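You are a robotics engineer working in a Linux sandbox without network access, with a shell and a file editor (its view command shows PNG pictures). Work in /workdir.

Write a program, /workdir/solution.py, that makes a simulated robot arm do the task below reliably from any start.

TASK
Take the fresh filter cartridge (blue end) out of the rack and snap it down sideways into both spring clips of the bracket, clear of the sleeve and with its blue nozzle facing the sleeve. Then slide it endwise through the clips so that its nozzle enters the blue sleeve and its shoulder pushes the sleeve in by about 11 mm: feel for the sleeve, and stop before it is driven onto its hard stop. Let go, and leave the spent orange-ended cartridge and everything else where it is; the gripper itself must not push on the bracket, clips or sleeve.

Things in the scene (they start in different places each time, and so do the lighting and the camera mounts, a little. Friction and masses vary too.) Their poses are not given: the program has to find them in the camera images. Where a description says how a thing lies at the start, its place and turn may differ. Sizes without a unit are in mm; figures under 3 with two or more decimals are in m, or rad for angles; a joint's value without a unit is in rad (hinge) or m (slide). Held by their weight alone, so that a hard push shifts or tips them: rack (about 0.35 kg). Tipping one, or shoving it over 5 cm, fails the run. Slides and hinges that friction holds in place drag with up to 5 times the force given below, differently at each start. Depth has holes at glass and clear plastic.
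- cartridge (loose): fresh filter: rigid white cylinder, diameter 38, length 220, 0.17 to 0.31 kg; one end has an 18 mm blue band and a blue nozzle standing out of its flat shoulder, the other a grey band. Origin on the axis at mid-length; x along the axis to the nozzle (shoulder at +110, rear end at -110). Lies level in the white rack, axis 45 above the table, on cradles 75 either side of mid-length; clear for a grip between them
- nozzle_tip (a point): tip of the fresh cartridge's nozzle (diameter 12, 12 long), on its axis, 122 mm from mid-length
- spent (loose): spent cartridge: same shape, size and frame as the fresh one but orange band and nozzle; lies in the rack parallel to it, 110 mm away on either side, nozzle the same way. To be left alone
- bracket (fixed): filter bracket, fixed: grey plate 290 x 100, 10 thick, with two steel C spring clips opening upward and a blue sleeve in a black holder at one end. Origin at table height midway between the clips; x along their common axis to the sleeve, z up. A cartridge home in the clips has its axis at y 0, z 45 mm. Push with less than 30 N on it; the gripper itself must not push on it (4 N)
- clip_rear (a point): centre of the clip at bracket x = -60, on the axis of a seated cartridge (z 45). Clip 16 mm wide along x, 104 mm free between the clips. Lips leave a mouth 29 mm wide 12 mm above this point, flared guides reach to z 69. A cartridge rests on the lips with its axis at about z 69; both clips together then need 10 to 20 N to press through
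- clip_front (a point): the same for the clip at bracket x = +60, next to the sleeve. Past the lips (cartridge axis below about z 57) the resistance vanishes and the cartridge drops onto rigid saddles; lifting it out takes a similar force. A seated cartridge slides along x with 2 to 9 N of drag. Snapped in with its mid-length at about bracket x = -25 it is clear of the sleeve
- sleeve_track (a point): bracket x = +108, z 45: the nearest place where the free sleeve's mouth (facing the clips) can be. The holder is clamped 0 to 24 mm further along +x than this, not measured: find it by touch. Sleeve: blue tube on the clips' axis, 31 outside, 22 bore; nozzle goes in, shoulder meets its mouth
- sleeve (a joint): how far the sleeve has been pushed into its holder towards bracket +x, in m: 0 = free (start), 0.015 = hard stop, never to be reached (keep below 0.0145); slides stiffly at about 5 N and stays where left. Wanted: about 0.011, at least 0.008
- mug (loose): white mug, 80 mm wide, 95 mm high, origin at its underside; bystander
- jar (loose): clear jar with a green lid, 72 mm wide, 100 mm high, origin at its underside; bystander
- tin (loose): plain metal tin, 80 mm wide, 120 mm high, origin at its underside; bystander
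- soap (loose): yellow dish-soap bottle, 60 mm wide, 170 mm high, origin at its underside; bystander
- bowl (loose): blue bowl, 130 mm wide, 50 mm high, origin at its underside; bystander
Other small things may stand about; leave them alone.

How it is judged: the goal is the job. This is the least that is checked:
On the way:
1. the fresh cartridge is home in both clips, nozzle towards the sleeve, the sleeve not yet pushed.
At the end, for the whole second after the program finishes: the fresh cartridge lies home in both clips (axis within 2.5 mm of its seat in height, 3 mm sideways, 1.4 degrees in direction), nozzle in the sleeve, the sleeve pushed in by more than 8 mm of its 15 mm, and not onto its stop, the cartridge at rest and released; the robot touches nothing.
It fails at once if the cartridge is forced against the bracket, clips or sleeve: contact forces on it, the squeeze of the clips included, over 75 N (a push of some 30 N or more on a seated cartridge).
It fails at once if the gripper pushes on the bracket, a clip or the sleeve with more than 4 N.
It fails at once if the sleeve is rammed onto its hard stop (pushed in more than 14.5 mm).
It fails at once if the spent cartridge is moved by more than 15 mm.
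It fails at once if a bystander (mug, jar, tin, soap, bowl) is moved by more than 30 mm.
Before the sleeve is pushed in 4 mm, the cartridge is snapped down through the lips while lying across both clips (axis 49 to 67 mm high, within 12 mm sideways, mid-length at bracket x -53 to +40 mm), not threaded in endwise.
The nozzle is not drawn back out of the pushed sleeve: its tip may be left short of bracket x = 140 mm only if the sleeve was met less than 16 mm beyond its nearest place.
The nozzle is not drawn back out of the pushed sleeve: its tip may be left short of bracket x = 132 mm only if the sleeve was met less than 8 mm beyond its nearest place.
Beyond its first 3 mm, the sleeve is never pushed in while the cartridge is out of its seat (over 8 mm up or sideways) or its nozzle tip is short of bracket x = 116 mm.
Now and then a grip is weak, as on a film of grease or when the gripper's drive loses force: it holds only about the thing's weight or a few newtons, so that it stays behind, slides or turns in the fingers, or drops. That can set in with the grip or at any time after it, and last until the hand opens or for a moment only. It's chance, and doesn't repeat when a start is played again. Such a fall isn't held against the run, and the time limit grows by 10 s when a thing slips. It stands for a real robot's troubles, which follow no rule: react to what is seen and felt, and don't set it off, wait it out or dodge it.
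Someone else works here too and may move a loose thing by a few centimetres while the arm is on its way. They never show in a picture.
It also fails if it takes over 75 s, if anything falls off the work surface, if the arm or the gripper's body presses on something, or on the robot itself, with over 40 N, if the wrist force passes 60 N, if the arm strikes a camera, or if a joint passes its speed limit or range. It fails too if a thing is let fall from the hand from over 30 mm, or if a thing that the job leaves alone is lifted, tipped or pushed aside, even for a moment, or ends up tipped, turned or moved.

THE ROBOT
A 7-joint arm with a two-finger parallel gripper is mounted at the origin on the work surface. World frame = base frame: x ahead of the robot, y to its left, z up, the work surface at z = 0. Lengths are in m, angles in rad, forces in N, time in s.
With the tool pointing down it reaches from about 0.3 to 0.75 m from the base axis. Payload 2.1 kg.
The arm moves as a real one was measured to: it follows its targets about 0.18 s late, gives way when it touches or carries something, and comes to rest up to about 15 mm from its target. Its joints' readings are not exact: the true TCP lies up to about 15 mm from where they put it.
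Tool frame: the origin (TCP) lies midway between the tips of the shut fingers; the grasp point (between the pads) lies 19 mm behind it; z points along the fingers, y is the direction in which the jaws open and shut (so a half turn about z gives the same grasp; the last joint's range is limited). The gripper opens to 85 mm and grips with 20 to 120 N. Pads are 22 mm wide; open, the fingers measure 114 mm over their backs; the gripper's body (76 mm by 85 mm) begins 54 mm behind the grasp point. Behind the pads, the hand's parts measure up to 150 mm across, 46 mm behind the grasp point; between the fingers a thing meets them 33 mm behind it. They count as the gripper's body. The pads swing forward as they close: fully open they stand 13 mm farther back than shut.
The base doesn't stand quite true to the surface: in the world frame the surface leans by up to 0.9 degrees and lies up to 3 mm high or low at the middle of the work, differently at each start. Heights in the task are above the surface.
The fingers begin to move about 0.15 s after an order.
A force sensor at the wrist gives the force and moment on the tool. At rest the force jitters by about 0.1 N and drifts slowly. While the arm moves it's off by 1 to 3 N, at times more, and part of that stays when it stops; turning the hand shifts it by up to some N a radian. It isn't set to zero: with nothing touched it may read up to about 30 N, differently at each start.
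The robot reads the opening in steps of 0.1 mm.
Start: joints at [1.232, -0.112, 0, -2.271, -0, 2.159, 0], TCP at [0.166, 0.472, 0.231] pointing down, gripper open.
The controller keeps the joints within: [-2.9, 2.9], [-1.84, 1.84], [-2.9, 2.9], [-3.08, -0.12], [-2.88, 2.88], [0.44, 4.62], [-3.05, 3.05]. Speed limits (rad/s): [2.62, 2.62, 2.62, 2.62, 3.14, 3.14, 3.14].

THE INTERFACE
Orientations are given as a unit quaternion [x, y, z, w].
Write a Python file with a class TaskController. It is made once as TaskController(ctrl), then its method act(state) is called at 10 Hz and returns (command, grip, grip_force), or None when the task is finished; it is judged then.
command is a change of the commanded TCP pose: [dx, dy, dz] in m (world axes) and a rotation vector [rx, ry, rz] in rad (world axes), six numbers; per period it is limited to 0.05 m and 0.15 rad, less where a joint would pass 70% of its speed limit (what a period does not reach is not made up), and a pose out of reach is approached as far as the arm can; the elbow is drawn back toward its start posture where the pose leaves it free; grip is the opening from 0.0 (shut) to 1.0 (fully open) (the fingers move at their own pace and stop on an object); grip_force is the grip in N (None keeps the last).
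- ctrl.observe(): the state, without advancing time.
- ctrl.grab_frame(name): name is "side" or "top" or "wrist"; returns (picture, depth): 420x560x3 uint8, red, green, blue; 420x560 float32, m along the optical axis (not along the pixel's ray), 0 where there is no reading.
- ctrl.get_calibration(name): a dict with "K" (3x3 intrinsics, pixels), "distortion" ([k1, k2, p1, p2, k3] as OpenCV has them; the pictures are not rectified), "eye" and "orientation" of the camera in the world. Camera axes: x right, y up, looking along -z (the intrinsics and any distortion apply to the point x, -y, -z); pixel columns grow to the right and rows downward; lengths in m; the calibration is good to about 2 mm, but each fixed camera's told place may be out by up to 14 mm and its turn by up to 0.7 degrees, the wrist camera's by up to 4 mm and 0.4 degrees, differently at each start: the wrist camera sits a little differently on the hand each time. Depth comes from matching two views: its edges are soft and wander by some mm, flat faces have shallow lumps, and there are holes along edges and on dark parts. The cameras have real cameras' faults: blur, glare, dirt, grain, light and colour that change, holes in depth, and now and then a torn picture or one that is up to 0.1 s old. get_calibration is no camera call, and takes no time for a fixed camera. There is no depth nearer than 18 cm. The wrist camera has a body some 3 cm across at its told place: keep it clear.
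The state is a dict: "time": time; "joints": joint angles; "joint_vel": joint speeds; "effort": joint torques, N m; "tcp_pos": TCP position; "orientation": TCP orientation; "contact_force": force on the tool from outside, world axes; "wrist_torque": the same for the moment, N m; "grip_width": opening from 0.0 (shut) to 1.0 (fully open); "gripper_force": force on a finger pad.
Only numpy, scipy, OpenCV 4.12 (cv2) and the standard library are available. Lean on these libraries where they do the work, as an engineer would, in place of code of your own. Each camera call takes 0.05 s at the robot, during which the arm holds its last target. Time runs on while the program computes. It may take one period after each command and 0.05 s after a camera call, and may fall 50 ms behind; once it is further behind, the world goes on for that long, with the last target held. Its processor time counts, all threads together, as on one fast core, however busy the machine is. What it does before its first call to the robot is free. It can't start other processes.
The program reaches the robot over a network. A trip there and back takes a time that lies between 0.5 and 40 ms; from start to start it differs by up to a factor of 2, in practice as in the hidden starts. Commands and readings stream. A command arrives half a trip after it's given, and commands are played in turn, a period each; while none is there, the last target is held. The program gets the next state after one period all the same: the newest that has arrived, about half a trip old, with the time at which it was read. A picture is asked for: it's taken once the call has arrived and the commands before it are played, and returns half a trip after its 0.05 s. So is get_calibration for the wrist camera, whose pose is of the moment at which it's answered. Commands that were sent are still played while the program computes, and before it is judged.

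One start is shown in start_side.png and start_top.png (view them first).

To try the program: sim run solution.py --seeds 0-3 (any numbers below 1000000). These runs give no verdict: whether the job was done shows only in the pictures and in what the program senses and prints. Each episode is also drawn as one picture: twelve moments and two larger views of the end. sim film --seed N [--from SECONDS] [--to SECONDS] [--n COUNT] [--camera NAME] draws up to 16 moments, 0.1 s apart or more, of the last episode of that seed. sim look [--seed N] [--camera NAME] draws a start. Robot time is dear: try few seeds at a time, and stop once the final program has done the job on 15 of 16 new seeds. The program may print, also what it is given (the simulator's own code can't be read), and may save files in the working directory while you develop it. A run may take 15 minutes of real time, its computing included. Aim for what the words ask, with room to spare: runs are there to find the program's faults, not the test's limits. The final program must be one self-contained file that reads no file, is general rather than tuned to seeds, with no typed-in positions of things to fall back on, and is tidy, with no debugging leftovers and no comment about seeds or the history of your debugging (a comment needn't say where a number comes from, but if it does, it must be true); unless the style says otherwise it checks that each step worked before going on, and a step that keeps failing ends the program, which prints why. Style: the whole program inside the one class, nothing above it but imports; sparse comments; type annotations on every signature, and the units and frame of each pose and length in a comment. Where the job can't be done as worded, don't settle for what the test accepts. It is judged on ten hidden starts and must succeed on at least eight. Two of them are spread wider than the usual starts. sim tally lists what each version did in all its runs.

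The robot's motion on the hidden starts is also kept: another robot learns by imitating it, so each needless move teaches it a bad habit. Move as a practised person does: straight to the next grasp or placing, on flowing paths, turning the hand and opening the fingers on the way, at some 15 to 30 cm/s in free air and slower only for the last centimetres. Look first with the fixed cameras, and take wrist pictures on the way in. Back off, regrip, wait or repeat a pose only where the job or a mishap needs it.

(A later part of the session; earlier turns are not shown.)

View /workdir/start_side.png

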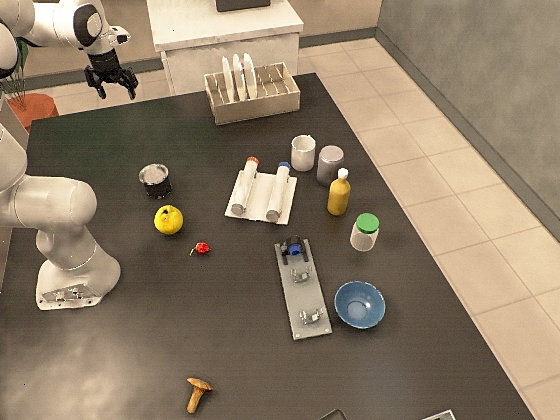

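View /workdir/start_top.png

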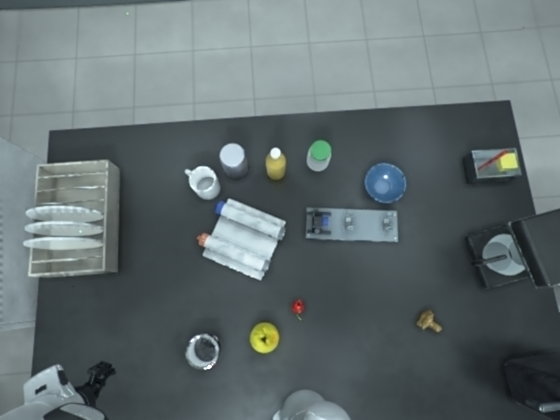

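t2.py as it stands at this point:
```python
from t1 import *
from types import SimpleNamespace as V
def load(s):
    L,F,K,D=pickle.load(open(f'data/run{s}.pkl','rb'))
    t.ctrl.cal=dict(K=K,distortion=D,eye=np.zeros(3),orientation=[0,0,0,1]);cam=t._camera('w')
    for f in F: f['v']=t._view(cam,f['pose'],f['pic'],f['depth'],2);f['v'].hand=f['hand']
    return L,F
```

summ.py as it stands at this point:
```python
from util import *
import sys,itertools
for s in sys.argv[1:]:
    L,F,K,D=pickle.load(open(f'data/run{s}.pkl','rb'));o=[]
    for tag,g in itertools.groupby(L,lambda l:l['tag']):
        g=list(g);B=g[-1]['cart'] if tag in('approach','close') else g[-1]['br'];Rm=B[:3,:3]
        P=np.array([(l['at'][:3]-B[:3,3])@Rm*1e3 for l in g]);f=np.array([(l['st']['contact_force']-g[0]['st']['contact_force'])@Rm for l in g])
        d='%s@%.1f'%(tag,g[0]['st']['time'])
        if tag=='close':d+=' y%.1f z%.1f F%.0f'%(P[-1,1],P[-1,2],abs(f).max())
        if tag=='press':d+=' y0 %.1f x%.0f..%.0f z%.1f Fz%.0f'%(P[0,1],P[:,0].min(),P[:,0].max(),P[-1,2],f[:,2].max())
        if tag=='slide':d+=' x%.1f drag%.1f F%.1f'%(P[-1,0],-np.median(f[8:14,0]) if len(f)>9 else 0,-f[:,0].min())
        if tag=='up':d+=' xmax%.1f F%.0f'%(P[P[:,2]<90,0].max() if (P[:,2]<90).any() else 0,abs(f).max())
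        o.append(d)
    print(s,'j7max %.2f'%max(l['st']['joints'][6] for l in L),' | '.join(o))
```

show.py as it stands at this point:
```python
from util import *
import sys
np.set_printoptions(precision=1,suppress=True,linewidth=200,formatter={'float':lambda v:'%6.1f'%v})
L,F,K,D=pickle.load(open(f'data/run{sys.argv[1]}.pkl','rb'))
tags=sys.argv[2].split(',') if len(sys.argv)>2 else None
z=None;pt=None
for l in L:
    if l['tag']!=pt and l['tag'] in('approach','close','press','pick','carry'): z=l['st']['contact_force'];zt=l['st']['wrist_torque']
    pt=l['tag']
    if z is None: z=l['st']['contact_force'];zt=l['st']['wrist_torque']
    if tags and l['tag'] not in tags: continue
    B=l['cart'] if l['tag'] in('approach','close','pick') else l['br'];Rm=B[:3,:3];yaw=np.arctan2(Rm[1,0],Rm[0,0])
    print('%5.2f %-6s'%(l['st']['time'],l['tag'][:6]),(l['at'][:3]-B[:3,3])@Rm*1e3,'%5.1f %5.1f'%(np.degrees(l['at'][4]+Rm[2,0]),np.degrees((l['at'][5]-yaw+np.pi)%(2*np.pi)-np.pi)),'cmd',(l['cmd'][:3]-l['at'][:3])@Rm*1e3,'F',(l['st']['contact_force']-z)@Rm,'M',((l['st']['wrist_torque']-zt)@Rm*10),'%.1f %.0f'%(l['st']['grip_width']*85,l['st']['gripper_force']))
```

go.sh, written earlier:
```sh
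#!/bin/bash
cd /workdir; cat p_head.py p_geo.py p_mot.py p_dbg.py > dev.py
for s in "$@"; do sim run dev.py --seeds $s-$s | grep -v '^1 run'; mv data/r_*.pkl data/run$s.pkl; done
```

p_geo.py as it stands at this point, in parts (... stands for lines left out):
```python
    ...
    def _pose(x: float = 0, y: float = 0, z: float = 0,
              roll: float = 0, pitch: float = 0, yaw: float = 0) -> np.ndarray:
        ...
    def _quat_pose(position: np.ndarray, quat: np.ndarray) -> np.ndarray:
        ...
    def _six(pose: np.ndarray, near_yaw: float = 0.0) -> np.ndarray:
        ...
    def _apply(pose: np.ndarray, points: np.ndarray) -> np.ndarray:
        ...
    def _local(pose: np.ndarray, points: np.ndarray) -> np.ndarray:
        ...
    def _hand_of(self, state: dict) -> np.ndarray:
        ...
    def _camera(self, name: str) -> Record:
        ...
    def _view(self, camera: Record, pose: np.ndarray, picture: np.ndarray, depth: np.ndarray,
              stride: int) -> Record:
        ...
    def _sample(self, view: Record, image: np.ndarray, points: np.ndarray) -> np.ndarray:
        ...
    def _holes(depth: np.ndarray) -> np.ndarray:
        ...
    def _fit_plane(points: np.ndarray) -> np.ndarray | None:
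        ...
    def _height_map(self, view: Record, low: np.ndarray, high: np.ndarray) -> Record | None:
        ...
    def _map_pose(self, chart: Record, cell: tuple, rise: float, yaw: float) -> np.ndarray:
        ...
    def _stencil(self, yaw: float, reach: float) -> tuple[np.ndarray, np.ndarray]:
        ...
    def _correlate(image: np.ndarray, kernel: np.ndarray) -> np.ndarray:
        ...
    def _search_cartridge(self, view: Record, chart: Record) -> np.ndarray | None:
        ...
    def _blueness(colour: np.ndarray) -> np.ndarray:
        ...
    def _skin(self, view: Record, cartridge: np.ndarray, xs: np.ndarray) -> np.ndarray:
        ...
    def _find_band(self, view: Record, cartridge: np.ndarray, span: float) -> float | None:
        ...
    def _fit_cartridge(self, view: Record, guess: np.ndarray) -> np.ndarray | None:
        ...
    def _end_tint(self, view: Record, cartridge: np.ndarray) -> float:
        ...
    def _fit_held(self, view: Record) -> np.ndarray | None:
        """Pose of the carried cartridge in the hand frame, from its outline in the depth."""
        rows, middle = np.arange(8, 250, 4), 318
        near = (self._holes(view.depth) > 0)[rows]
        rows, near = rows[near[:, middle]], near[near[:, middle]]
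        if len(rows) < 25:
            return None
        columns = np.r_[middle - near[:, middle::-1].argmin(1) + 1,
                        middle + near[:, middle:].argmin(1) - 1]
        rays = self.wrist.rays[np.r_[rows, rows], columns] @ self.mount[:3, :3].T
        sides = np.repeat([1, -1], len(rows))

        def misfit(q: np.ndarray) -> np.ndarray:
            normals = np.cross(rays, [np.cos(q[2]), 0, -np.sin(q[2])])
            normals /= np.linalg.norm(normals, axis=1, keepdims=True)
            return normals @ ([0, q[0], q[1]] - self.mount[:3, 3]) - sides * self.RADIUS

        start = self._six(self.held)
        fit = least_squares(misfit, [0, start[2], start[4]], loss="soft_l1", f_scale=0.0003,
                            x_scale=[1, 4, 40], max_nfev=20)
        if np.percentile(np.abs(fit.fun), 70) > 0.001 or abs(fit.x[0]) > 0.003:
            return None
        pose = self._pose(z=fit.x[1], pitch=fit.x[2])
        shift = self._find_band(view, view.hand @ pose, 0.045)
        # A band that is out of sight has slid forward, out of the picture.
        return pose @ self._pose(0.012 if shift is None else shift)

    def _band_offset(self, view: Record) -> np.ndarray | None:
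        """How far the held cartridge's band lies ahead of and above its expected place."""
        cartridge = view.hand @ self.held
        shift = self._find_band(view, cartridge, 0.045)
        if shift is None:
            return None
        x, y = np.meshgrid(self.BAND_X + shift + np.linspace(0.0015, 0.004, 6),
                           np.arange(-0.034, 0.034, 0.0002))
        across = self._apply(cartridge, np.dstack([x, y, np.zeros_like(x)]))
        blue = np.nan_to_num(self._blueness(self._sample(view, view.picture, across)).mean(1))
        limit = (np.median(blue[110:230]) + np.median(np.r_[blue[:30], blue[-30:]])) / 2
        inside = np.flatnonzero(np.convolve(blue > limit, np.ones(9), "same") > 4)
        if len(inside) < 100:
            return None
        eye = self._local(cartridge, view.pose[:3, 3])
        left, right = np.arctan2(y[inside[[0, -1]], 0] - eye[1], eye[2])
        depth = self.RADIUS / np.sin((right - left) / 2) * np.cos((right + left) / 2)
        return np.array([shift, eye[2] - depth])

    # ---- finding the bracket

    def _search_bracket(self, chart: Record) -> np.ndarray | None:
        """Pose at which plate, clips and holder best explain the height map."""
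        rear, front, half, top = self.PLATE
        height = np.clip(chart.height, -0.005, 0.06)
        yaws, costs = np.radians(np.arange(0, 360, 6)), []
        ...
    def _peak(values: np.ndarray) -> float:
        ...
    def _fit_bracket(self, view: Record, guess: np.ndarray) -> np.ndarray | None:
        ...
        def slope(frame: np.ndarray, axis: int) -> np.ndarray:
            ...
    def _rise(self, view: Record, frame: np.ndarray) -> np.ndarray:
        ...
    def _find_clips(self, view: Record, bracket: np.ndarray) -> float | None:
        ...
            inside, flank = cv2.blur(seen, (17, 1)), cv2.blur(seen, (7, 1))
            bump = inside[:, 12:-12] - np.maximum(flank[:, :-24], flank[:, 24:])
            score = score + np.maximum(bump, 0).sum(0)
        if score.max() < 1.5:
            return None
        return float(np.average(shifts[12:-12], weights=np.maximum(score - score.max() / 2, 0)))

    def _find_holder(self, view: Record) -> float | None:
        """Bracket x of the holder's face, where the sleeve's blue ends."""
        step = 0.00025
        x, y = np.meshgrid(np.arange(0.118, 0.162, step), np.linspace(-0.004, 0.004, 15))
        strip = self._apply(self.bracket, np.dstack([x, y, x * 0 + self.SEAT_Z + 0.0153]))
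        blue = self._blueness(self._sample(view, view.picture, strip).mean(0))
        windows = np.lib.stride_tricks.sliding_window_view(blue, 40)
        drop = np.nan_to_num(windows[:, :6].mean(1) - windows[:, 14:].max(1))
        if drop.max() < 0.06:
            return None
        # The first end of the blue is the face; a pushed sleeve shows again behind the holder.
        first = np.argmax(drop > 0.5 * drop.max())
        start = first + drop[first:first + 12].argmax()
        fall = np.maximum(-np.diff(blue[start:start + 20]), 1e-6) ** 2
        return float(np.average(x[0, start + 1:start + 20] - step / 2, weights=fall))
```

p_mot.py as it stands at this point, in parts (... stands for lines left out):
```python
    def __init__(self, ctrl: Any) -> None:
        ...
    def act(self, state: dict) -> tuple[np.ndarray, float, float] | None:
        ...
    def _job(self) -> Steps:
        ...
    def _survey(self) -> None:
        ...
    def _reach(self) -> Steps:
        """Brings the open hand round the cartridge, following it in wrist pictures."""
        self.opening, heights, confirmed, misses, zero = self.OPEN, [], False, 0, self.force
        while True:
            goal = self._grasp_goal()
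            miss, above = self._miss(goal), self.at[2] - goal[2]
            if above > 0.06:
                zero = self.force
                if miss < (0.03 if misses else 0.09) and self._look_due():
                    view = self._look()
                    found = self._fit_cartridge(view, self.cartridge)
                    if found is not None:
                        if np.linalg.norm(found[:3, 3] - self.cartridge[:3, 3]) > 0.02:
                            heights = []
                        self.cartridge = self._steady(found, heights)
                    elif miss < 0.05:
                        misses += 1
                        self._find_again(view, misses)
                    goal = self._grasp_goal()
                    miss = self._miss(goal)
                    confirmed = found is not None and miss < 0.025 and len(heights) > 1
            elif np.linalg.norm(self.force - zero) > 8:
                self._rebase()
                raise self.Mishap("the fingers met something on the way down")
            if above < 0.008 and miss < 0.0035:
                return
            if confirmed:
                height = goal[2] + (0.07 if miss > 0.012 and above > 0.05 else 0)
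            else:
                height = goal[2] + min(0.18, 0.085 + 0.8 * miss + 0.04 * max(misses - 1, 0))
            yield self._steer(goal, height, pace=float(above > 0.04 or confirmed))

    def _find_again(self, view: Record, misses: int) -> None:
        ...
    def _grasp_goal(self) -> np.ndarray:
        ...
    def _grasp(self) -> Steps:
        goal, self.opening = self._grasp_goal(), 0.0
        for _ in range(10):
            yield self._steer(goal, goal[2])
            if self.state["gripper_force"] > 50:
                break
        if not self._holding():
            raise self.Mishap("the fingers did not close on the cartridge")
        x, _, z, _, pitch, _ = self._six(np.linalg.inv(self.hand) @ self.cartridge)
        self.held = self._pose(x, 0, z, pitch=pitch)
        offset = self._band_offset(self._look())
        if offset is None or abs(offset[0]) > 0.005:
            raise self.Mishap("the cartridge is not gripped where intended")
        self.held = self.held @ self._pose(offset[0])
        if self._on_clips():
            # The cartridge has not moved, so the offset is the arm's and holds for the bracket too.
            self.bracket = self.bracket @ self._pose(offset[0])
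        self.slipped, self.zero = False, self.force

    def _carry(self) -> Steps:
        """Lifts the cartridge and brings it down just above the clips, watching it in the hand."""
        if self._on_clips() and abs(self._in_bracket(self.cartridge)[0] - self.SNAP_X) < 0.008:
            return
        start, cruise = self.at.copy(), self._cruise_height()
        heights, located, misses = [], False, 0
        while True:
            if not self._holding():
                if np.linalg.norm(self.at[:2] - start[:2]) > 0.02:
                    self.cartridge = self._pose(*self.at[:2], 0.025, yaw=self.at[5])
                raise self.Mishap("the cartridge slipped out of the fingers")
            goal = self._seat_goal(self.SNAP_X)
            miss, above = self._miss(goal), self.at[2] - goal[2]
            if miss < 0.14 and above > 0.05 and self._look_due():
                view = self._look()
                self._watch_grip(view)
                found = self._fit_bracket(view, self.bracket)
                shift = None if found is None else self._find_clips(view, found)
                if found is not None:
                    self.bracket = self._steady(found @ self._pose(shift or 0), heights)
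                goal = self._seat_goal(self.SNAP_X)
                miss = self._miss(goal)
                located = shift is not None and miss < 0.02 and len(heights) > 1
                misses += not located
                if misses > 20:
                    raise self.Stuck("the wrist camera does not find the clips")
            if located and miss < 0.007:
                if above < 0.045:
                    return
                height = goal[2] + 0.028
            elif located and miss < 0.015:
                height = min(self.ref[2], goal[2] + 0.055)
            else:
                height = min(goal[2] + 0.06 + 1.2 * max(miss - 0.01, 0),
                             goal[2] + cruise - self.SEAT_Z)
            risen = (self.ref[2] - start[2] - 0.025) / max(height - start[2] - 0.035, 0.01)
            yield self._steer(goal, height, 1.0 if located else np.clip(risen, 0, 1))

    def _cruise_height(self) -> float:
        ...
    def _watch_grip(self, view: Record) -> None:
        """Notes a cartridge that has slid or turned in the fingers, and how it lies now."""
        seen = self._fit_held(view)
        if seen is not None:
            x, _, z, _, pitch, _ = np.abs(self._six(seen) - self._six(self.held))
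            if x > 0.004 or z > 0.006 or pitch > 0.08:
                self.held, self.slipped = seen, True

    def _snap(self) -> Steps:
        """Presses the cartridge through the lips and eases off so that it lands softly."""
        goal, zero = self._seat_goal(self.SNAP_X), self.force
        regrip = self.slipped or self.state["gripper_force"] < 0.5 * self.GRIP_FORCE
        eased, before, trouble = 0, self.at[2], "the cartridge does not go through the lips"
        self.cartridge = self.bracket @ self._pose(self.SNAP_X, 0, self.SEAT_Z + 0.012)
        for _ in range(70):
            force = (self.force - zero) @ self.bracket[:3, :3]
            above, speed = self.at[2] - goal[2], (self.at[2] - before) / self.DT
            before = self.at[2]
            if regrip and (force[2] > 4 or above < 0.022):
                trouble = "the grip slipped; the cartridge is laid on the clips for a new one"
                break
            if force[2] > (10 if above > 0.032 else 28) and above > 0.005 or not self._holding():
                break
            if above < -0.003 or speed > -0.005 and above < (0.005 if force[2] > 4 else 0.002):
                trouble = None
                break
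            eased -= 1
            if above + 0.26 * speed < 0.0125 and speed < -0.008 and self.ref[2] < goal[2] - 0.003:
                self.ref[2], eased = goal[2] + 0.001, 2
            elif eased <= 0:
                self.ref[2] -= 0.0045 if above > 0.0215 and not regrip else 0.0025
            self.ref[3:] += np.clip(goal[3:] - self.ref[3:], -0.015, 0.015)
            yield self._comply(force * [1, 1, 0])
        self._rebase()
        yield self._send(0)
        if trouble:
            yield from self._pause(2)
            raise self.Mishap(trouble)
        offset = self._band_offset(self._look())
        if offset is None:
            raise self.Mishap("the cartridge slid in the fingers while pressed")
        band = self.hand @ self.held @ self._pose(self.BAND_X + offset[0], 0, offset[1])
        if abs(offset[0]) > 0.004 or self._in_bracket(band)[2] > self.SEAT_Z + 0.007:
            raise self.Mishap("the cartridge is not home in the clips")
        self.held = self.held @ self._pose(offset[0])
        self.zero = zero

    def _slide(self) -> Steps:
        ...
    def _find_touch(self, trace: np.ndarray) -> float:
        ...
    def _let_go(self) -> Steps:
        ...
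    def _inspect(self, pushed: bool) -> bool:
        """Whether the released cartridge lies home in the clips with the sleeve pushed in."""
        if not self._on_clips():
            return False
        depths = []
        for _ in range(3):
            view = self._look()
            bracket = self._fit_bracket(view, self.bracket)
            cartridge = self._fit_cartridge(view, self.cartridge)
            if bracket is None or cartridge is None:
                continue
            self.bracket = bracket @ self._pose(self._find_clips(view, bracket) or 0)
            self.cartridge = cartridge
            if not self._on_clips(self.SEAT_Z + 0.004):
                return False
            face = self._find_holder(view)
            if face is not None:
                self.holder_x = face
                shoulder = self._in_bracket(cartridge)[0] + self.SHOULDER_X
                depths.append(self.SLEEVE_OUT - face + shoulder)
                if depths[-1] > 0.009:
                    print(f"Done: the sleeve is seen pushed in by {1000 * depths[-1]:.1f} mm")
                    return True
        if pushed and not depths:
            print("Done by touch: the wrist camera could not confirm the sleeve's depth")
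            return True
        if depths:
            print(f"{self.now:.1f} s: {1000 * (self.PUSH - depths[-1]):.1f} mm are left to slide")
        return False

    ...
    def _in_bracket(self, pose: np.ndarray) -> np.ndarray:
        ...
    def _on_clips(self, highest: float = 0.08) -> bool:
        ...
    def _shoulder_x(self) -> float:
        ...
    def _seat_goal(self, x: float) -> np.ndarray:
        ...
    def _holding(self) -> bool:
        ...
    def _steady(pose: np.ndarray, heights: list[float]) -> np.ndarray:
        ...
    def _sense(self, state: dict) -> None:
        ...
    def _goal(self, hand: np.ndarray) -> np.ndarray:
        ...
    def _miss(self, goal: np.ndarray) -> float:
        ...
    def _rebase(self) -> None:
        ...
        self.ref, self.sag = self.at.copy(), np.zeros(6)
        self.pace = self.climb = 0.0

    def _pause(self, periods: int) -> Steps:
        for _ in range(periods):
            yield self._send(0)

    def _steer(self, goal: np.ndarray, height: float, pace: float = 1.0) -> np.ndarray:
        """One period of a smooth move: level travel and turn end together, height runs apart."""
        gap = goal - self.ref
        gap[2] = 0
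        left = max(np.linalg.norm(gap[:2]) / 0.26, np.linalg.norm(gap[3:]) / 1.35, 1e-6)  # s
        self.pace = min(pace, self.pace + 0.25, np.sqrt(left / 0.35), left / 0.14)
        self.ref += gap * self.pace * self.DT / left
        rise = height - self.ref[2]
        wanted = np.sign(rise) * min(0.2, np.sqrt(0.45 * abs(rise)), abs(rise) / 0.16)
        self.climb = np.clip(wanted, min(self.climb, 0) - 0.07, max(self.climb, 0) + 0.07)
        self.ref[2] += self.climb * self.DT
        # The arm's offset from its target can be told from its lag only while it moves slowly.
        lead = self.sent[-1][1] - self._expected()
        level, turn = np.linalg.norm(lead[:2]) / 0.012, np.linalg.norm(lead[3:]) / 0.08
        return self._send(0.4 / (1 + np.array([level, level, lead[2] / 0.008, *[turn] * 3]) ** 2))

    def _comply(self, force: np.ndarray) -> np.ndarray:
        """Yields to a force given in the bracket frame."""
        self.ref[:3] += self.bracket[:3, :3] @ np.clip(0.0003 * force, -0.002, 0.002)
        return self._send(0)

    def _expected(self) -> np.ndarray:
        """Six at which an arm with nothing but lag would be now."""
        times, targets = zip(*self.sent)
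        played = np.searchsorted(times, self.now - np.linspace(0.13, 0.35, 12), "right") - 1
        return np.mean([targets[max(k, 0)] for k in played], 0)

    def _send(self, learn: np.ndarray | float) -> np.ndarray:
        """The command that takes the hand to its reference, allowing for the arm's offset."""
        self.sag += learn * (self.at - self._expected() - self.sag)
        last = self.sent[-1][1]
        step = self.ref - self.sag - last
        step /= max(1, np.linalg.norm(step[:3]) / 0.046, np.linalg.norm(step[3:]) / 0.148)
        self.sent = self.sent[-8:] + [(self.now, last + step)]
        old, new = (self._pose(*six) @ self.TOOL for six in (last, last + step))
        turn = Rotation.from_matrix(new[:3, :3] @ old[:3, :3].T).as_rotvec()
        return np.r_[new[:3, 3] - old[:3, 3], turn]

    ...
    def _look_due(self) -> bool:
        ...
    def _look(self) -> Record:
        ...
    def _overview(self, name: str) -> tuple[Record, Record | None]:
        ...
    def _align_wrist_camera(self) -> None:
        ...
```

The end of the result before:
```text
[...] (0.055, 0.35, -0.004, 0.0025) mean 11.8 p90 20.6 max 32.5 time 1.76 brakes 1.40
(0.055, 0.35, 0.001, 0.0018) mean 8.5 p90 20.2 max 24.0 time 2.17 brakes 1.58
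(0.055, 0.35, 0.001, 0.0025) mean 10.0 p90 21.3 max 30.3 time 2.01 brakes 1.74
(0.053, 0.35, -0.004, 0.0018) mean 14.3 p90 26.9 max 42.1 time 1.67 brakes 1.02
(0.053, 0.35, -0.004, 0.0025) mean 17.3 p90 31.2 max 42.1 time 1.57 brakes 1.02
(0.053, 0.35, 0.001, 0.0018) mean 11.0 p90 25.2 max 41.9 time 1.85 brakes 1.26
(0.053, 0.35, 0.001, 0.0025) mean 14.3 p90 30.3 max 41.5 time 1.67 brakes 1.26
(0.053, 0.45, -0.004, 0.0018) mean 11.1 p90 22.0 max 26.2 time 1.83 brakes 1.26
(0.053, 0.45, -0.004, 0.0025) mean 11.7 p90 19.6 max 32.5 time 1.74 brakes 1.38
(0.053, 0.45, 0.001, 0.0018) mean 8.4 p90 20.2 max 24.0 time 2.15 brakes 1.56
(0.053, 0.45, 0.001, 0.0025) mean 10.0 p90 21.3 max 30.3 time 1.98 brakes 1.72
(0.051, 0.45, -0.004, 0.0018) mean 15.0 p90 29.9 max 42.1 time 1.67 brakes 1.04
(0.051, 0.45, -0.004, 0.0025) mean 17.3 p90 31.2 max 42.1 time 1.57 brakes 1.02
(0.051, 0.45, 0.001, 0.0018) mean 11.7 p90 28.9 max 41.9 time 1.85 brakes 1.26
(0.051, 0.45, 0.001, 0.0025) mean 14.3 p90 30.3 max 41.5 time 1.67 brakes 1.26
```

```bash
cd /workdir; python3 - <<'E'
s=open('p_geo.py').read()
a=s.index("    def _band_offset");b=s.index("    # ---- finding the bracket")
s=s[:a]+'''    def _slid(self, view: Record) -> float | None:
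        """How far the held cartridge lies ahead of its expected place in the hand."""
        return self._find_band(view, view.hand @ self.held, 0.045)

    def _lifted(self, view: Record) -> float:
        """How far the held cartridge lies above its expected place, from the body's far edge."""
        cartridge = view.hand @ self.held
        y, x = np.meshgrid(np.arange(-0.03, -0.015, 0.0002), np.arange(0.02, 0.06, 0.001))
        strip = self._apply(cartridge, np.dstack([x, y, x * 0]))
        bright = self._sample(view, view.picture, strip).mean((0, 2))
        edge = y[0, 2 + np.argmax(bright[4:] - bright[:-4])]
        _, eye_y, eye_z = self._local(cartridge, view.pose[:3, 3])
        return float((-edge * eye_z - self.RADIUS * np.hypot(eye_y - edge, eye_z)) / (eye_y - edge))

'''+s[b:]
s=s.replace("argmin(1) + 1,\n","argmin(1) + 2,\n").replace("argmin(1) - 1]","argmin(1) - 3]")
s=s.replace("def _find_holder(self, view: Record)","def _find_holder(self, view: Record, shoulder: float)").replace("where the sleeve's blue ends.","where the blue beyond the shoulder's x ends.")
s=s.replace("x, y = np.meshgrid(np.arange(0.118, 0.162, step), np.linspace(-0.004, 0.004, 15))","x, y = np.meshgrid(np.arange(np.clip(shoulder + 0.001, 0.12, 0.148), 0.162, step),\n                           np.linspace(-0.004, 0.004, 15))").replace("drop.max() < 0.06","drop.max() < 0.04")
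open('p_geo.py','w').write(s)
s=open('p_mot.py').read()
def rep(a,b):
    global s
    assert a in s,a
    s=s.replace(a,b)
rep('''        offset = self._band_offset(self._look())
        if offset is None or abs(offset[0]) > 0.005:
            raise self.Mishap("the cartridge is not gripped where intended")
        self.held = self.held @ self._pose(offset[0])
''','''        shift = self._slid(self._look())
        if shift is None or abs(shift) > 0.005:
            raise self.Mishap("the cartridge is not gripped where intended")
        self.held = self.held @ self._pose(shift)
''')
rep("so the offset is the arm's","so the shift is the arm's")
rep("self.bracket @ self._pose(offset[0])","self.bracket @ self._pose(shift)")
rep('''        offset = self._band_offset(self._look())
        if offset is None:
            raise self.Mishap("the cartridge slid in the fingers while pressed")
        band = self.hand @ self.held @ self._pose(self.BAND_X + offset[0], 0, offset[1])
        if abs(offset[0]) > 0.004 or self._in_bracket(band)[2] > self.SEAT_Z + 0.007:
            raise self.Mishap("the cartridge is not home in the clips")
        self.held = self.held @ self._pose(offset[0])
''','''        view = self._look()
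        shift = self._slid(view)
        if shift is None or abs(shift) > 0.004 or self.at[2] - goal[2] + self._lifted(view) > 0.008:
            raise self.Mishap("the cartridge slid in the fingers while it was pressed")
        self.held = self.held @ self._pose(shift)
''')
rep('''        offset = self._band_offset(self._look())
        shift = first - x if offset is None else offset[0]
''','''        shift = self._slid(self._look())
        shift = first - x if shift is None else shift
''')
rep("z > 0.006 or pitch > 0.08","z > 0.007 or pitch > 0.08")
rep('''            face = self._find_holder(view)
            if face is not None:
                self.holder_x = face
                shoulder = self._in_bracket(cartridge)[0] + self.SHOULDER_X
''','''            shoulder = self._in_bracket(cartridge)[0] + self.SHOULDER_X
            face = self._find_holder(view, shoulder)
            if face is not None:
                self.holder_x = face
''')
rep("depths[-1] > 0.009:","depths[-1] > (0.0085 if pushed else 0.0095):")
a=s.index("            if located and miss < 0.007:");b=s.index("            risen = ")
s=s[:a]+'''            if located and miss < 0.007 and above < 0.04:
                return
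            clear = 0.028 if located and miss < 0.01 else 0.05 + 1.2 * max(miss - 0.015, 0)
            height = goal[2] + min(clear, cruise - self.SEAT_Z)
'''+s[b:]
rep("yield self._steer(goal, height, 1.0 if located else np.clip(risen, 0, 1))","yield self._steer(goal, height, 1.0 if miss < 0.05 else np.clip(risen, 0, 1), 0.07)")
rep("if miss < 0.14 and above > 0.05","if miss < 0.14 and above > 0.043")
rep("located = shift is not None and miss < 0.02 and len(heights) > 1","located = (located or shift is not None) and miss < 0.025 and len(heights) > 1")
rep("pace: float = 1.0) -> np.ndarray:","pace: float = 1.0,\n               sink: float = 0.2) -> np.ndarray:")
rep("self.climb = np.clip(wanted,","self.climb = np.clip(max(wanted, -sink),")
a=s.index("        # The arm's offset from its target");b=s.index("    def _comply")
s=s[:a]+'''        self._learn_sag()
        return self._send()

    def _learn_sag(self) -> None:
        """Tracks the arm's offset from its target; along a fast move it is not told from lag."""
        expected = self._expected()
        lead, error = self.sent[-1][1] - expected, self.at - expected - self.sag
        for part, fast in ((slice(0, 3), 0.008), (slice(3, 6), 0.05)):
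            along = lead[part] * (lead[part] @ error[part]) / (lead[part] @ lead[part] + fast ** 2)
            self.sag[part] += 0.45 * (error[part] - along)

'''+s[b:]
rep("        self.sag += learn * (self.at - self._expected() - self.sag)\n","")
rep("def _send(self, learn: np.ndarray | float)","def _send(self)")
s=s.replace("_send(0)","_send()")
rep("np.clip(0.0003 * force, -0.002, 0.002)","np.clip(0.0004 * force, -0.0025, 0.0025)")
rep('''            if above + 0.26 * speed < 0.0125 and speed < -0.008 and self.ref[2] < goal[2] - 0.003:
                self.ref[2], eased = goal[2] + 0.001, 2
            elif eased <= 0:
                self.ref[2] -= 0.0045 if above > 0.0215 and not regrip else 0.0025
''','''            on_guide = above > 0.0255 and abs(force[1]) > 2.5 and force[2] > 6
            breaking = above < 0.02 and speed < -0.008 and above + 0.35 * speed < 0.0105
            if breaking and self.ref[2] < goal[2] - 0.005:
                self.ref[2], eased = goal[2] - 0.002, 2
            elif eased <= 0 and not on_guide:
                near_peak = above < 0.0215 and force[2] > max(0.65 * peak, 4)
                self.ref[2] -= 0.0016 if near_peak else 0.003 if regrip or above < 0.0215 else 0.0045
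''')
rep("            before = self.at[2]\n","            before, peak = self.at[2], max(peak, force[2])\n")
rep('''        eased, before, trouble = 0, self.at[2], "the cartridge does not go through the lips"''','''        eased, before, peak = 0, self.at[2], 0.0
        trouble = "the cartridge does not go through the lips"''')
rep("for _ in range(70):","for _ in range(90):")
open('p_mot.py','w').write(s)
E
cat > t4.py <<'E'
from t2 import *
import sys
for s in sys.argv[1:]:
  L,F=load(s);t.wrist=F[0]['v'].camera;t.held=t._pose(-.002,0,0,pitch=.04)
  o=[]
  for f in F[1:]:
    v=f['v'];t.mount=np.linalg.inv(v.hand)@v.pose;t.bracket=f['br']
    if f['tag']=='carry':h=t._fit_held(v);o.append('h%s'%(None if h is None else f6(h)[[2,4]]))
    if f['tag'] in('close','press','slide','ease'):o.append('%s %.1f'%(f['tag'],t._lifted(v)*1e3))
  c=t._fit_cartridge(v,f['cart']);b=t._fit_bracket(v,f['br'])
  if c is not None:
    t.bracket=b;sh=t._in_bracket(c)[0]+.11 if 0 else t._local(b,c[:3,3])[0]+.11;fc=t._find_holder(v,sh);o.append('depth %s'%(fc and round(18-(fc-sh)*1e3,1)))
  print(s,*o)
E
export OMP_NUM_THREADS=1; python3 t4.py 0 1 2 3 4 5;  ./go.sh 6 7 8 9; python3 summ.py 6 7 8 9;python3 t4.py 6 7 8 9
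```

```text
0 close -2.0 h[-3.2 -2.3] h[-2.2 -2. ] h[-2.2 -2. ] h[-2.8 -2.5] h[-2.4 -2.2] h[-2.1 -2. ] h[-3.  -3.1] hNone hNone h[-2.2 -2. ] h[-1.5 -1.6] h[-0.7 -1.3] h[-1.7 -1.5] h[-2.  -2.2] h[-2.6 -2.3] hNone ease 2.0
1 close 2.0 h[3.8 1.5] h[3.6 1.7] h[2.7 0.9] h[3.1 0.7] h[3.4 1.3] h[1.8 0.5] press 1.3 close -0.9 slide -3.9 depth 10.6
2 close -8.5 h[0.4 1.5] h[1.7 2.6] h[0.8 2.4] h[0.9 1.7] h[0.8 1.7] press 1.5 slide 1.5 depth 10.1
3 close -3.3 h[2.2 3.5] h[3.1 4.3] h[3.1 3.8] h[1.8 3.1] h[2.7 3.5] close 0.2 press 0.9 slide -7.0 depth 10.8
4 close 1.1 h[-1.1  2.1] h[-0.9  2.3] h[-0.7  2.3] h[-1.1  2.1] h[-0.9  2.2] h[-0.6  2.5] press 1.1 close 1.1 slide 2.4 depth 10.5
5 close -1.2 h[0.3 2.1] h[2.1 3.3] h[1.1 2.7] h[2.3 4. ] h[2.2 3.2] h[2.1 2.8] close 0.1 press 0.1 close -0.5 slide -0.5 depth 9.6
seed 6: ran (18.16 s, 0.61 s of it while the program computed)
  peaks (forces smoothed over 0.04 s; joint_speed as a share of its limit): {'wrist_N': 14.8, 'joint_speed': 0.22}
  printed:
    Done: the sleeve is seen pushed in by 10.0 mm
seed 6 drawn, picture: /workdir/pics/film_24_6.png
seed 7: ran (18.46 s, 0.61 s of it while the program computed)
  peaks (forces smoothed over 0.04 s; joint_speed as a share of its limit): {'wrist_N': 15.89, 'joint_speed': 0.28}
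  printed:
    Done: the sleeve is seen pushed in by 10.3 mm
seed 7 drawn, picture: /workdir/pics/film_25_7.png
seed 8: ran (19.52 s, 0.47 s of it while the program computed)
  peaks (forces smoothed over 0.04 s; joint_speed as a share of its limit): {'wrist_N': 15.69, 'joint_speed': 0.24}
  printed:
    Done: the sleeve is seen pushed in by 10.7 mm
seed 8 drawn, picture: /workdir/pics/film_26_8.png
seed 9: ran (19.25 s, 0.57 s of it while the program computed)
  peaks (forces smoothed over 0.04 s; joint_speed as a share of its limit): {'wrist_N': 15.7, 'joint_speed': 0.28}
  printed:
    Done: the sleeve is seen pushed in by 10.2 mm
seed 9 drawn, picture: /workdir/pics/film_27_9.png
6 j7max 2.19 approach@0.7 | close@5.2 y-0.7 z1.2 F6 | carry@5.8 | press@9.2 y0 -0.3 x-26..-19 z46.3 Fz17 | slide@11.4 x16.2 drag3.2 F13.2 | up@15.1 xmax16.8 F5 | insp@16.8
7 j7max 1.39 approach@0.7 | close@4.2 y-0.9 z1.7 F7 | carry@4.8 | press@8.7 y0 -1.5 x-27..-26 z46.6 Fz18 | slide@11.4 x30.8 drag2.1 F8.3 | up@15.4 xmax31.8 F4 | insp@17.1
8 j7max 1.89 approach@0.6 | close@5.6 y-1.3 z2.2 F20 | carry@6.2 | press@9.9 y0 -1.1 x-27..-24 z46.5 Fz18 | slide@12.7 x25.5 drag4.1 F11.3 | up@16.5 xmax25.4 F2 | insp@18.2
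9 j7max 1.65 approach@0.7 | close@4.6 y0.6 z1.6 F4 | carry@5.2 | press@9.2 y0 -3.4 x-30..-26 z46.5 Fz18 | slide@11.9 x29.5 drag3.2 F11.9 | up@16.3 xmax29.6 F6 | insp@17.9
6 close -1.3 h[-0.3  2.9] h[0.9 3.7] h[0.9 3.9] h[-0.5  2.7] h[-1.4  1.3] press -2.0 slide -11.5 depth 10.0
7 close 27.0 h[-1.7  2.7] h[-0.5  3.4] h[-0.5  3.5] h[-1.6  2.6] h[-1.5  1.8] press -4.0 slide -4.7 depth 10.3
8 close 27.2 h[-1.3  3.3] h[0.2 4.2] h[-1.8  2.7] h[-2.4  1.8] h[-2.7  0.9] press -3.2 slide -7.1 depth 10.7
9 close -15.4 h[-3.2  3.8] h[-3.7  3.6] h[-3.5  3.3] h[-4.   3.2] h[-3.3  3. ] press -6.9 slide -7.6 depth 10.2
```

View /workdir/pics/film_26_8.png

```bash
cd /workdir; sim tally | tail -4; python3 show.py 8 | cut -c1-100 | awk '$1>3.3 && $1<12.9'; python3 -c "
from t2 import *
for s in range(1,10):
  L,F=load(s);a=[l for l in L if l['tag']=='close'][0];print(s,f6(np.linalg.inv(L[0]['cart'])@a['cart'])[[0,1,2,5]],f6(np.linalg.inv(L[0]['br'])@L[-1]['br'])[[0,1,2,5]])"
```

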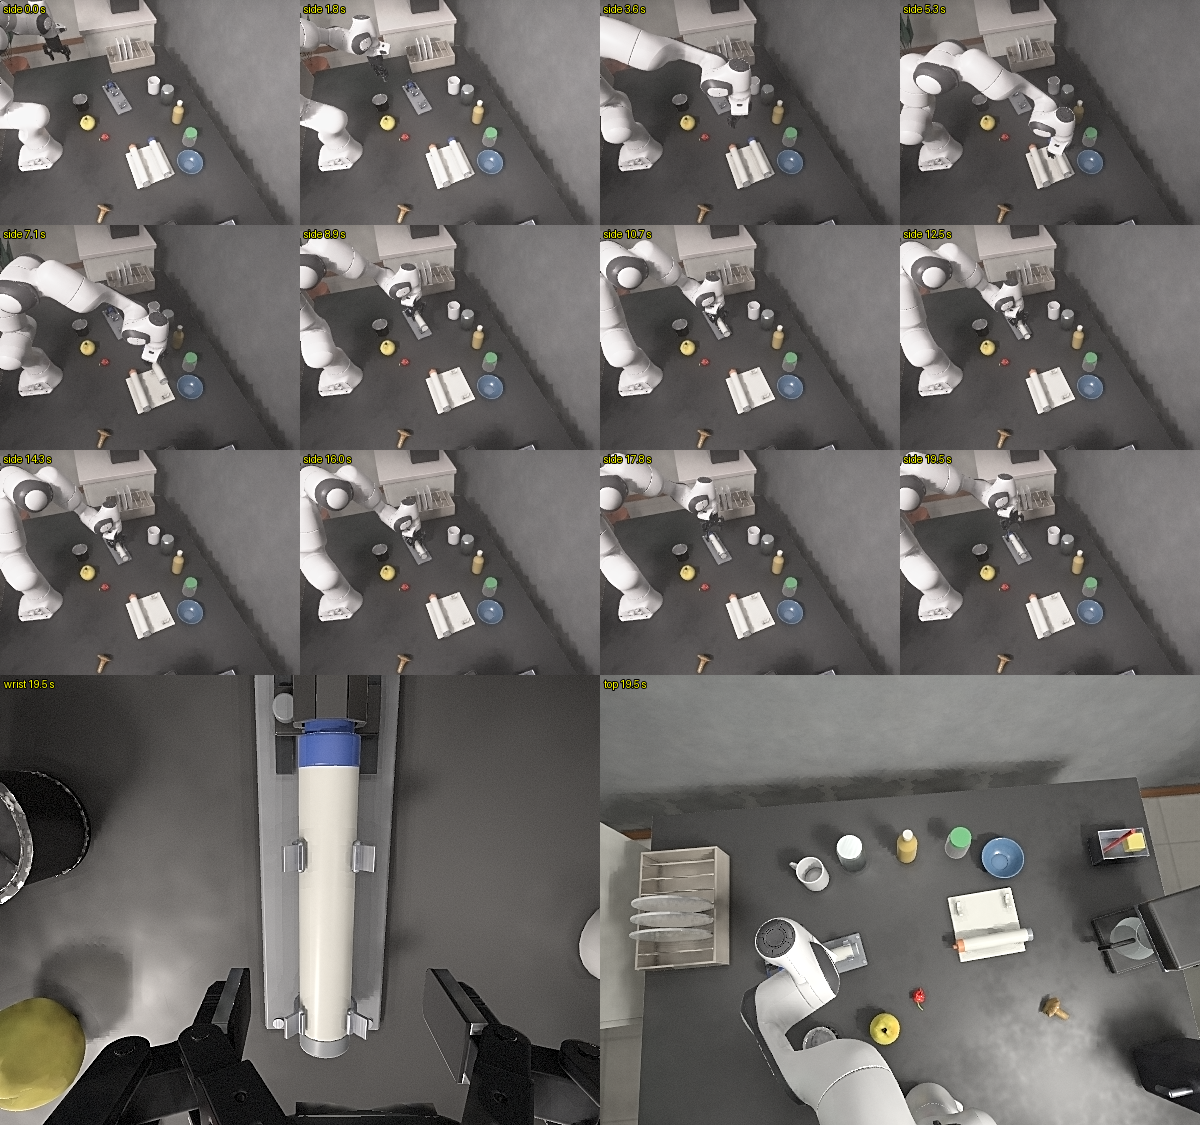

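```text
version 5, dev.py: 1 runs, on seeds 1; peak wrist force 14 N, highest fall 0 mm, largest shift of a thing to be left alone 1 mm
version 6, dev.py: 4 runs, on seeds 2-5; peak wrist force 18 N, highest fall 0 mm, largest shift of a thing to be left alone 3 mm
version 7, dev.py: 4 runs, on seeds 6-9; peak wrist force 16 N, highest fall 0 mm, largest shift of a thing to be left alone 2 mm
The program as it stands hasn't run.
 3.34 approa [ 181.3   80.1  182.2]  -1.2  37.7 cmd [ -72.0  -42.0   -2.7] F [   0.9   -0.8   -0.2] 
 3.44 approa [ 157.9   68.4  181.4]  -1.4  32.7 cmd [ -72.5  -40.6   -1.7] F [   2.1    0.2   -0.3] 
 3.54 approa [ 134.0   57.3  181.1]  -1.6  27.6 cmd [ -72.1  -39.5   -1.2] F [   1.4    0.2   -1.1] 
 3.64 approa [ 110.3   47.1  181.2]  -1.7  22.5 cmd [ -68.0  -37.9   -1.1] F [   1.0   -0.0    0.2] 
 3.74 approa [  86.8   37.4  181.6]  -1.9  17.5 cmd [ -60.3  -35.4   -1.5] F [   0.4   -0.6    0.3] 
 3.84 approa [  64.2   28.2  182.0]  -2.1  12.8 cmd [ -49.8  -31.7   -9.1] F [  -0.1   -1.4   -0.0] 
 4.02 approa [  33.9   14.9  181.7]  -3.3   7.4 cmd [ -27.3  -21.7  -21.9] F [   1.3   -0.4    0.8] 
 4.12 approa [  21.1    9.0  177.7]  -3.3   5.0 cmd [ -18.1  -17.4  -31.9] F [  -0.1   -0.3   -0.2] 
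 4.22 approa [  13.6    5.6  171.4]  -3.2   3.1 cmd [ -11.9  -14.6  -39.3] F [   1.1    0.0    0.4] 
 4.40 approa [   5.0    0.8  151.2]  -3.1   0.9 cmd [  -5.0  -10.2  -39.3] F [   1.2   -0.3    0.4] 
 4.50 approa [   2.7   -1.0  138.6]  -3.0   0.4 cmd [  -3.0   -7.9  -46.7] F [   0.5   -0.3   -0.4] 
 4.60 approa [   1.0   -3.5  128.2]  -2.7   0.1 cmd [  -0.8   -4.1  -56.3] F [   1.0    0.1    1.3] 
 4.78 approa [  -2.9   -8.4  103.4]  -2.3  -0.6 cmd [   3.8    3.8  -47.7] F [   1.2   -0.8    0.1] 
 4.88 approa [  -3.1   -7.8   85.2]  -2.2  -0.9 cmd [   5.0    4.7  -45.0] F [   0.9   -0.7   -0.4] 
 4.98 approa [  -2.6   -6.7   70.8]  -2.2  -1.1 cmd [   5.4    4.8  -43.8] F [   1.0    0.2    0.1] 
 5.08 approa [  -1.2   -5.4   57.2]  -2.2  -1.3 cmd [   4.4    4.5  -40.9] F [   0.9    0.1    0.2] 
 5.18 approa [   0.3   -3.8   43.4]  -2.2  -1.4 cmd [   3.0    3.6  -35.5] F [   0.9    0.3   -0.3] 
 5.28 approa [   1.6   -2.3   30.3]  -2.2  -1.4 cmd [   1.5    2.2  -26.8] F [   1.6   -0.2   -0.9] 
 5.38 approa [   2.3   -1.0   19.0]  -2.2  -1.2 cmd [   0.7    0.9  -17.3] F [   0.5    0.5   -0.7] 
 5.48 approa [   2.5   -0.2   10.4]  -2.3  -1.0 cmd [   0.4    0.2   -9.5] F [   0.7   -0.0   -0.4] 
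 5.58 close  [   2.4   -0.1    5.2]  -2.4  -0.8 cmd [   0.4    0.1   -4.4] F [   0.0    0.0    0.0] 
 5.68 close  [   2.5   -0.4    3.1]  -2.5  -0.6 cmd [   0.2    0.5   -2.3] F [  -0.0    0.0    0.3] 
 5.78 close  [   2.7   -0.9    2.7]  -2.7  -0.5 cmd [  -0.2    1.4   -2.1] F [  -0.1   -0.1    0.5] 
 5.88 close  [   2.9   -1.4    2.5]  -2.8  -0.5 cmd [  -0.7    2.2   -2.1] F [  -0.2    0.4    0.8] 
 5.98 close  [   3.2   -1.3    2.2]  -3.0  -0.5 cmd [  -1.4    2.4   -1.7] F [   0.8    3.3   20.2] 
 6.17 carry  [-483.9  -23.0   44.6]  -1.8  -6.8 cmd [  -1.4    3.4    4.5] F [   0.0    0.0    0.0] 
 6.27 carry  [-483.9  -23.1   44.5]  -1.8  -6.7 cmd [  -1.8    3.9   18.4] F [   0.0    0.1   -0.5] 
 6.37 carry  [-483.8  -23.1   44.7]  -1.7  -6.5 cmd [  -2.1    4.5   36.4] F [   0.1   -1.0   -4.6] 
 6.47 carry  [-484.6  -23.4   46.3]  -1.3  -6.0 cmd [   4.8    5.6   50.8] F [  -0.2   -0.7   -6.6] 
 6.57 carry  [-485.8  -23.6   52.7]  -1.0  -5.4 cmd [  17.9    6.9   58.1] F [  -0.6   -0.8   -7.4] 
 6.67 carry  [-485.6  -24.0   66.0]  -0.9  -4.9 cmd [  34.7    8.8   57.1] F [  -0.9   -0.7   -6.5] 
 6.77 carry  [-482.4  -25.4   83.6]  -1.0  -4.9 cmd [  54.1   12.5   49.2] F [  -1.0   -0.6   -6.0] 
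 6.87 carry  [-473.8  -26.7  101.3]  -1.2  -5.0 cmd [  71.4   16.8   36.0] F [  -2.1   -0.6   -5.4] 
 6.97 carry  [-458.5  -26.9  115.9]  -1.5  -5.0 cmd [  82.0   19.8   23.1] F [  -1.9   -0.4   -4.8] 
 7.07 carry  [-436.2  -26.4  126.2]  -1.7  -4.9 cmd [  85.7   22.2   13.9] F [  -1.6   -1.4   -5.9] 
 7.17 carry  [-408.9  -25.0  131.6]  -1.9  -4.7 cmd [  84.3   23.6    9.4] F [  -0.6   -1.1   -4.5] 
 7.27 carry  [-379.4  -21.7  133.4]  -2.2  -4.4 cmd [  80.7   22.5    8.5] F [  -1.0   -0.9   -6.7] 
 7.37 carry  [-350.5  -17.6  133.7]  -2.4  -4.1 cmd [  77.9   19.6    9.0] F [  -0.7   -0.3   -7.0] 
 7.47 carry  [-323.3  -14.0  133.9]  -2.4  -3.9 cmd [  76.7   16.9    9.7] F [   0.3   -0.4   -5.3] 
 7.57 carry  [-296.9  -11.1  134.4]  -2.4  -3.6 cmd [  76.3   14.8    9.8] F [  -0.1   -0.7   -5.5] 
 7.67 carry  [-270.4   -8.8  135.2]  -2.3  -3.3 cmd [  75.9   13.1    9.5] F [  -0.5   -0.1   -5.8] 
 7.77 carry  [-243.9   -6.9  136.1]  -2.2  -3.0 cmd [  75.4   11.6    8.8] F [   0.4   -1.1   -5.6] 
 7.87 carry  [-217.5   -5.0  137.0]  -2.2  -2.6 cmd [  75.0   10.0    7.9] F [   0.0   -0.9   -5.6] 
 7.97 carry  [-191.3   -3.3  137.7]  -2.1  -2.2 cmd [  74.8    8.6    7.1] F [  -0.5   -0.4   -5.5] 
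 8.07 carry  [-165.4   -1.9  138.2]  -2.0  -1.8 cmd [  74.3    7.3    6.5] F [  -0.2   -0.3   -6.1] 
 8.24 carry  [-127.5    6.8  140.3]  -2.7  -2.4 cmd [  52.1    1.7    4.8] F [  -0.4   -0.3   -5.6] 
 8.34 carry  [-105.2    7.5  140.8]  -2.7  -2.0 cmd [  47.9   -1.3    3.7] F [   1.2   -1.0   -6.0] 
 8.44 carry  [ -90.0    7.8  141.4]  -2.7  -1.8 cmd [  46.5   -3.7    2.4] F [  -0.2   -0.5   -6.2] 
 8.62 carry  [ -64.4    9.5  141.7]  -2.7  -1.1 cmd [  29.8   -8.0   -5.7] F [  -0.1   -0.4   -4.9] 
 8.72 carry  [ -51.4   10.6  141.7]  -2.8  -0.7 cmd [  19.7  -11.6  -12.9] F [   1.2   -0.6   -5.7] 
 8.82 carry  [ -43.5   11.0  140.4]  -2.8  -0.6 cmd [  13.5  -14.1  -18.1] F [   0.3   -0.4   -5.4] 
 9.01 carry  [ -34.8   10.3  131.3]  -3.0  -0.4 cmd [   7.2  -16.3  -16.0] F [  -0.4   -0.5   -5.7] 
 9.11 carry  [ -32.5    9.3  124.3]  -3.1  -0.3 cmd [   6.0  -17.5  -15.9] F [  -0.6   -0.5   -5.9] 
 9.21 carry  [ -31.3    7.8  118.8]  -3.2  -0.3 cmd [   5.7  -17.3  -14.4] F [  -0.2   -0.0   -6.1] 
 9.38 carry  [ -26.2    3.3  108.8]  -3.2  -0.1 cmd [   2.4  -13.8  -13.0] F [  -0.2   -0.9   -5.4] 
 9.48 carry  [ -25.3    1.7  103.7]  -3.2  -0.1 cmd [   1.4  -12.4  -15.2] F [   0.4   -0.2   -6.3] 
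 9.58 carry  [ -25.0    0.5   99.5]  -3.2  -0.0 cmd [   1.1  -11.3  -17.4] F [   0.0   -0.7   -5.2] 
 9.77 carry  [ -26.1   -1.0   89.9]  -3.1  -0.0 cmd [   2.2   -9.6  -10.5] F [  -0.4   -0.9   -5.2] 
 9.87 press  [ -26.4   -1.1   83.7]  -3.1  -0.0 cmd [   2.6   -9.5   -8.9] F [   0.0    0.0    0.0] 
 9.97 press  [ -26.3   -0.8   79.4]  -3.1  -0.0 cmd [   2.5   -9.7   -9.0] F [  -0.2   -0.1    0.2] 
10.07 press  [ -26.2   -0.9   76.3]  -3.1  -0.0 cmd [   2.4   -9.5  -10.4] F [   0.1    0.1    0.7] 
10.17 press  [ -26.0   -1.0   73.2]  -3.1  -0.0 cmd [   2.3   -9.0  -11.9] F [   0.1    1.0    2.4] 
10.27 press  [ -25.8   -0.2   70.8]  -3.0  -0.1 cmd [   1.9   -8.6  -13.9] F [  -0.4    2.8    6.5] 
10.37 press  [ -25.6   -0.2   70.2]  -3.0  -0.2 cmd [   1.4   -7.0  -17.9] F [  -0.9    3.8    8.6] 
10.47 press  [ -25.4   -0.3   69.8]  -2.9  -0.2 cmd [   1.0   -5.0  -21.9] F [  -0.9    4.7   10.3] 
10.57 press  [ -25.2   -0.4   68.9]  -2.9  -0.2 cmd [   0.4   -2.5  -22.7] F [  -0.9    6.0   13.3] 
10.67 press  [ -24.9   -0.5   67.9]  -2.9  -0.1 cmd [  -0.2    0.2  -23.3] F [  -0.8    6.3   15.7] 
10.77 press  [ -24.7   -0.5   67.1]  -2.9  -0.1 cmd [  -0.8    2.5  -24.0] F [  -1.2    5.9   16.3] 
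10.87 press  [ -24.6   -0.4   66.5]  -2.9  -0.1 cmd [  -1.3    4.6  -25.0] F [  -0.9    5.5   16.6] 
10.97 press  [ -24.5   -0.2   65.7]  -2.9  -0.1 cmd [  -1.7    6.5  -25.9] F [  -0.9    5.3   17.8] 
11.07 press  [ -24.5   -0.0   65.0]  -2.9  -0.1 cmd [  -2.0    8.2  -26.7] F [  -0.6    4.4   17.6] 
11.17 press  [ -24.4    0.2   64.2]  -2.9  -0.1 cmd [  -2.0    9.3  -27.5] F [   0.1    3.3   17.3] 
11.27 press  [ -24.4    0.4   63.4]  -3.0  -0.1 cmd [  -1.8   10.2  -28.4] F [   0.5    2.6   17.4] 
11.37 press  [ -24.3    0.5   62.7]  -3.0  -0.1 cmd [  -1.9   10.8  -29.2] F [  -0.2    1.8   16.5] 
11.47 press  [ -24.4    0.7   61.5]  -3.0  -0.1 cmd [  -1.9   10.9  -13.5] F [   0.1    1.3   15.7] 
11.57 press  [ -24.5    0.9   59.4]  -3.0  -0.1 cmd [  -1.9   10.6  -11.4] F [  -0.1   -0.4   12.9] 
11.67 press  [ -24.6    1.2   57.7]  -3.0  -0.1 cmd [  -1.3    9.2  -12.7] F [   1.1   -2.8    6.1] 
11.77 press  [ -24.6    1.3   57.6]  -3.0  -0.1 cmd [  -0.8    8.1  -15.6] F [   1.1   -2.6    6.0] 
11.87 press  [ -24.6    1.3   57.6]  -2.9  -0.1 cmd [  -0.5    7.1  -18.6] F [   0.8   -2.5    7.6] 
11.97 press  [ -24.6    1.2   57.5]  -2.9  -0.1 cmd [  -0.3    6.6  -21.5] F [   0.5   -1.8    9.2] 
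12.07 press  [ -24.7    1.3   56.6]  -2.9  -0.1 cmd [  -0.2    5.5   -8.7] F [   0.3   -2.1    7.7] 
12.17 press  [ -25.0    1.7   53.2]  -2.8  -0.1 cmd [   0.6    3.3   -5.3] F [   1.0   -4.6    1.9] 
12.27 press  [ -26.2    2.2   47.7]  -2.8  -0.3 cmd [   2.4    0.2   -2.7] F [   1.3   -7.4   -2.3] 
12.37 press  [ -26.6    1.3   46.5]  -2.8  -0.3 cmd [   2.6    0.1   -4.6] F [  -0.5   -2.8    1.1] 
12.47 press  [ -26.7    1.3   46.5]  -2.8  -0.3 cmd [   0.0    0.0    0.0] F [  -0.1   -2.6    2.5] 
12.65 slide  [ -26.7    1.2   46.5]  -2.8  -0.3 cmd [   4.5   -0.7    1.5] F [   0.9   -1.9    3.6] 
12.75 slide  [ -26.7    1.2   46.5]  -2.8  -0.3 cmd [   9.1   -1.4    2.9] F [   1.0   -1.8    3.6] 
12.85 slide  [ -26.6    1.2   46.5]  -2.8  -0.3 cmd [  13.5   -2.0    4.1] F [  -0.9   -1.4    3.1] 
1 [-27.1 -13.8   7.6   0.9] [-25.2  -4.1  15.1   0.5]
2 [-11.6   8.1  -1.1   3.1] [-8.7 -0.4 -2.3  0.8]
3 [-1.5 -3.1 -3.1 -1.9] [-3.1  0.8 -4.6  0.3]
4 [ -5.1 -10.6  18.2   0.2] [ -2.3 -18.9  20.9   1.7]
5 [-4.5 -5.7  1.1 -0.1] [-14.8  -8.7   0.5   0.9]
6 [-7.1 -3.1  4.8  1.2] [  4.  -14.8   8.8   0.5]
7 [-14.5  -4.2   5.8   2.2] [-5.3 -4.9  4.4  0.2]
8 [-4.6  1.  -2.4 -1.3] [ 4.9 -9.3 -1.1  0.7]
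9 [-15.7  14.2   7.5   1.1] [-11.2  14.4   4.8   0.6]
```

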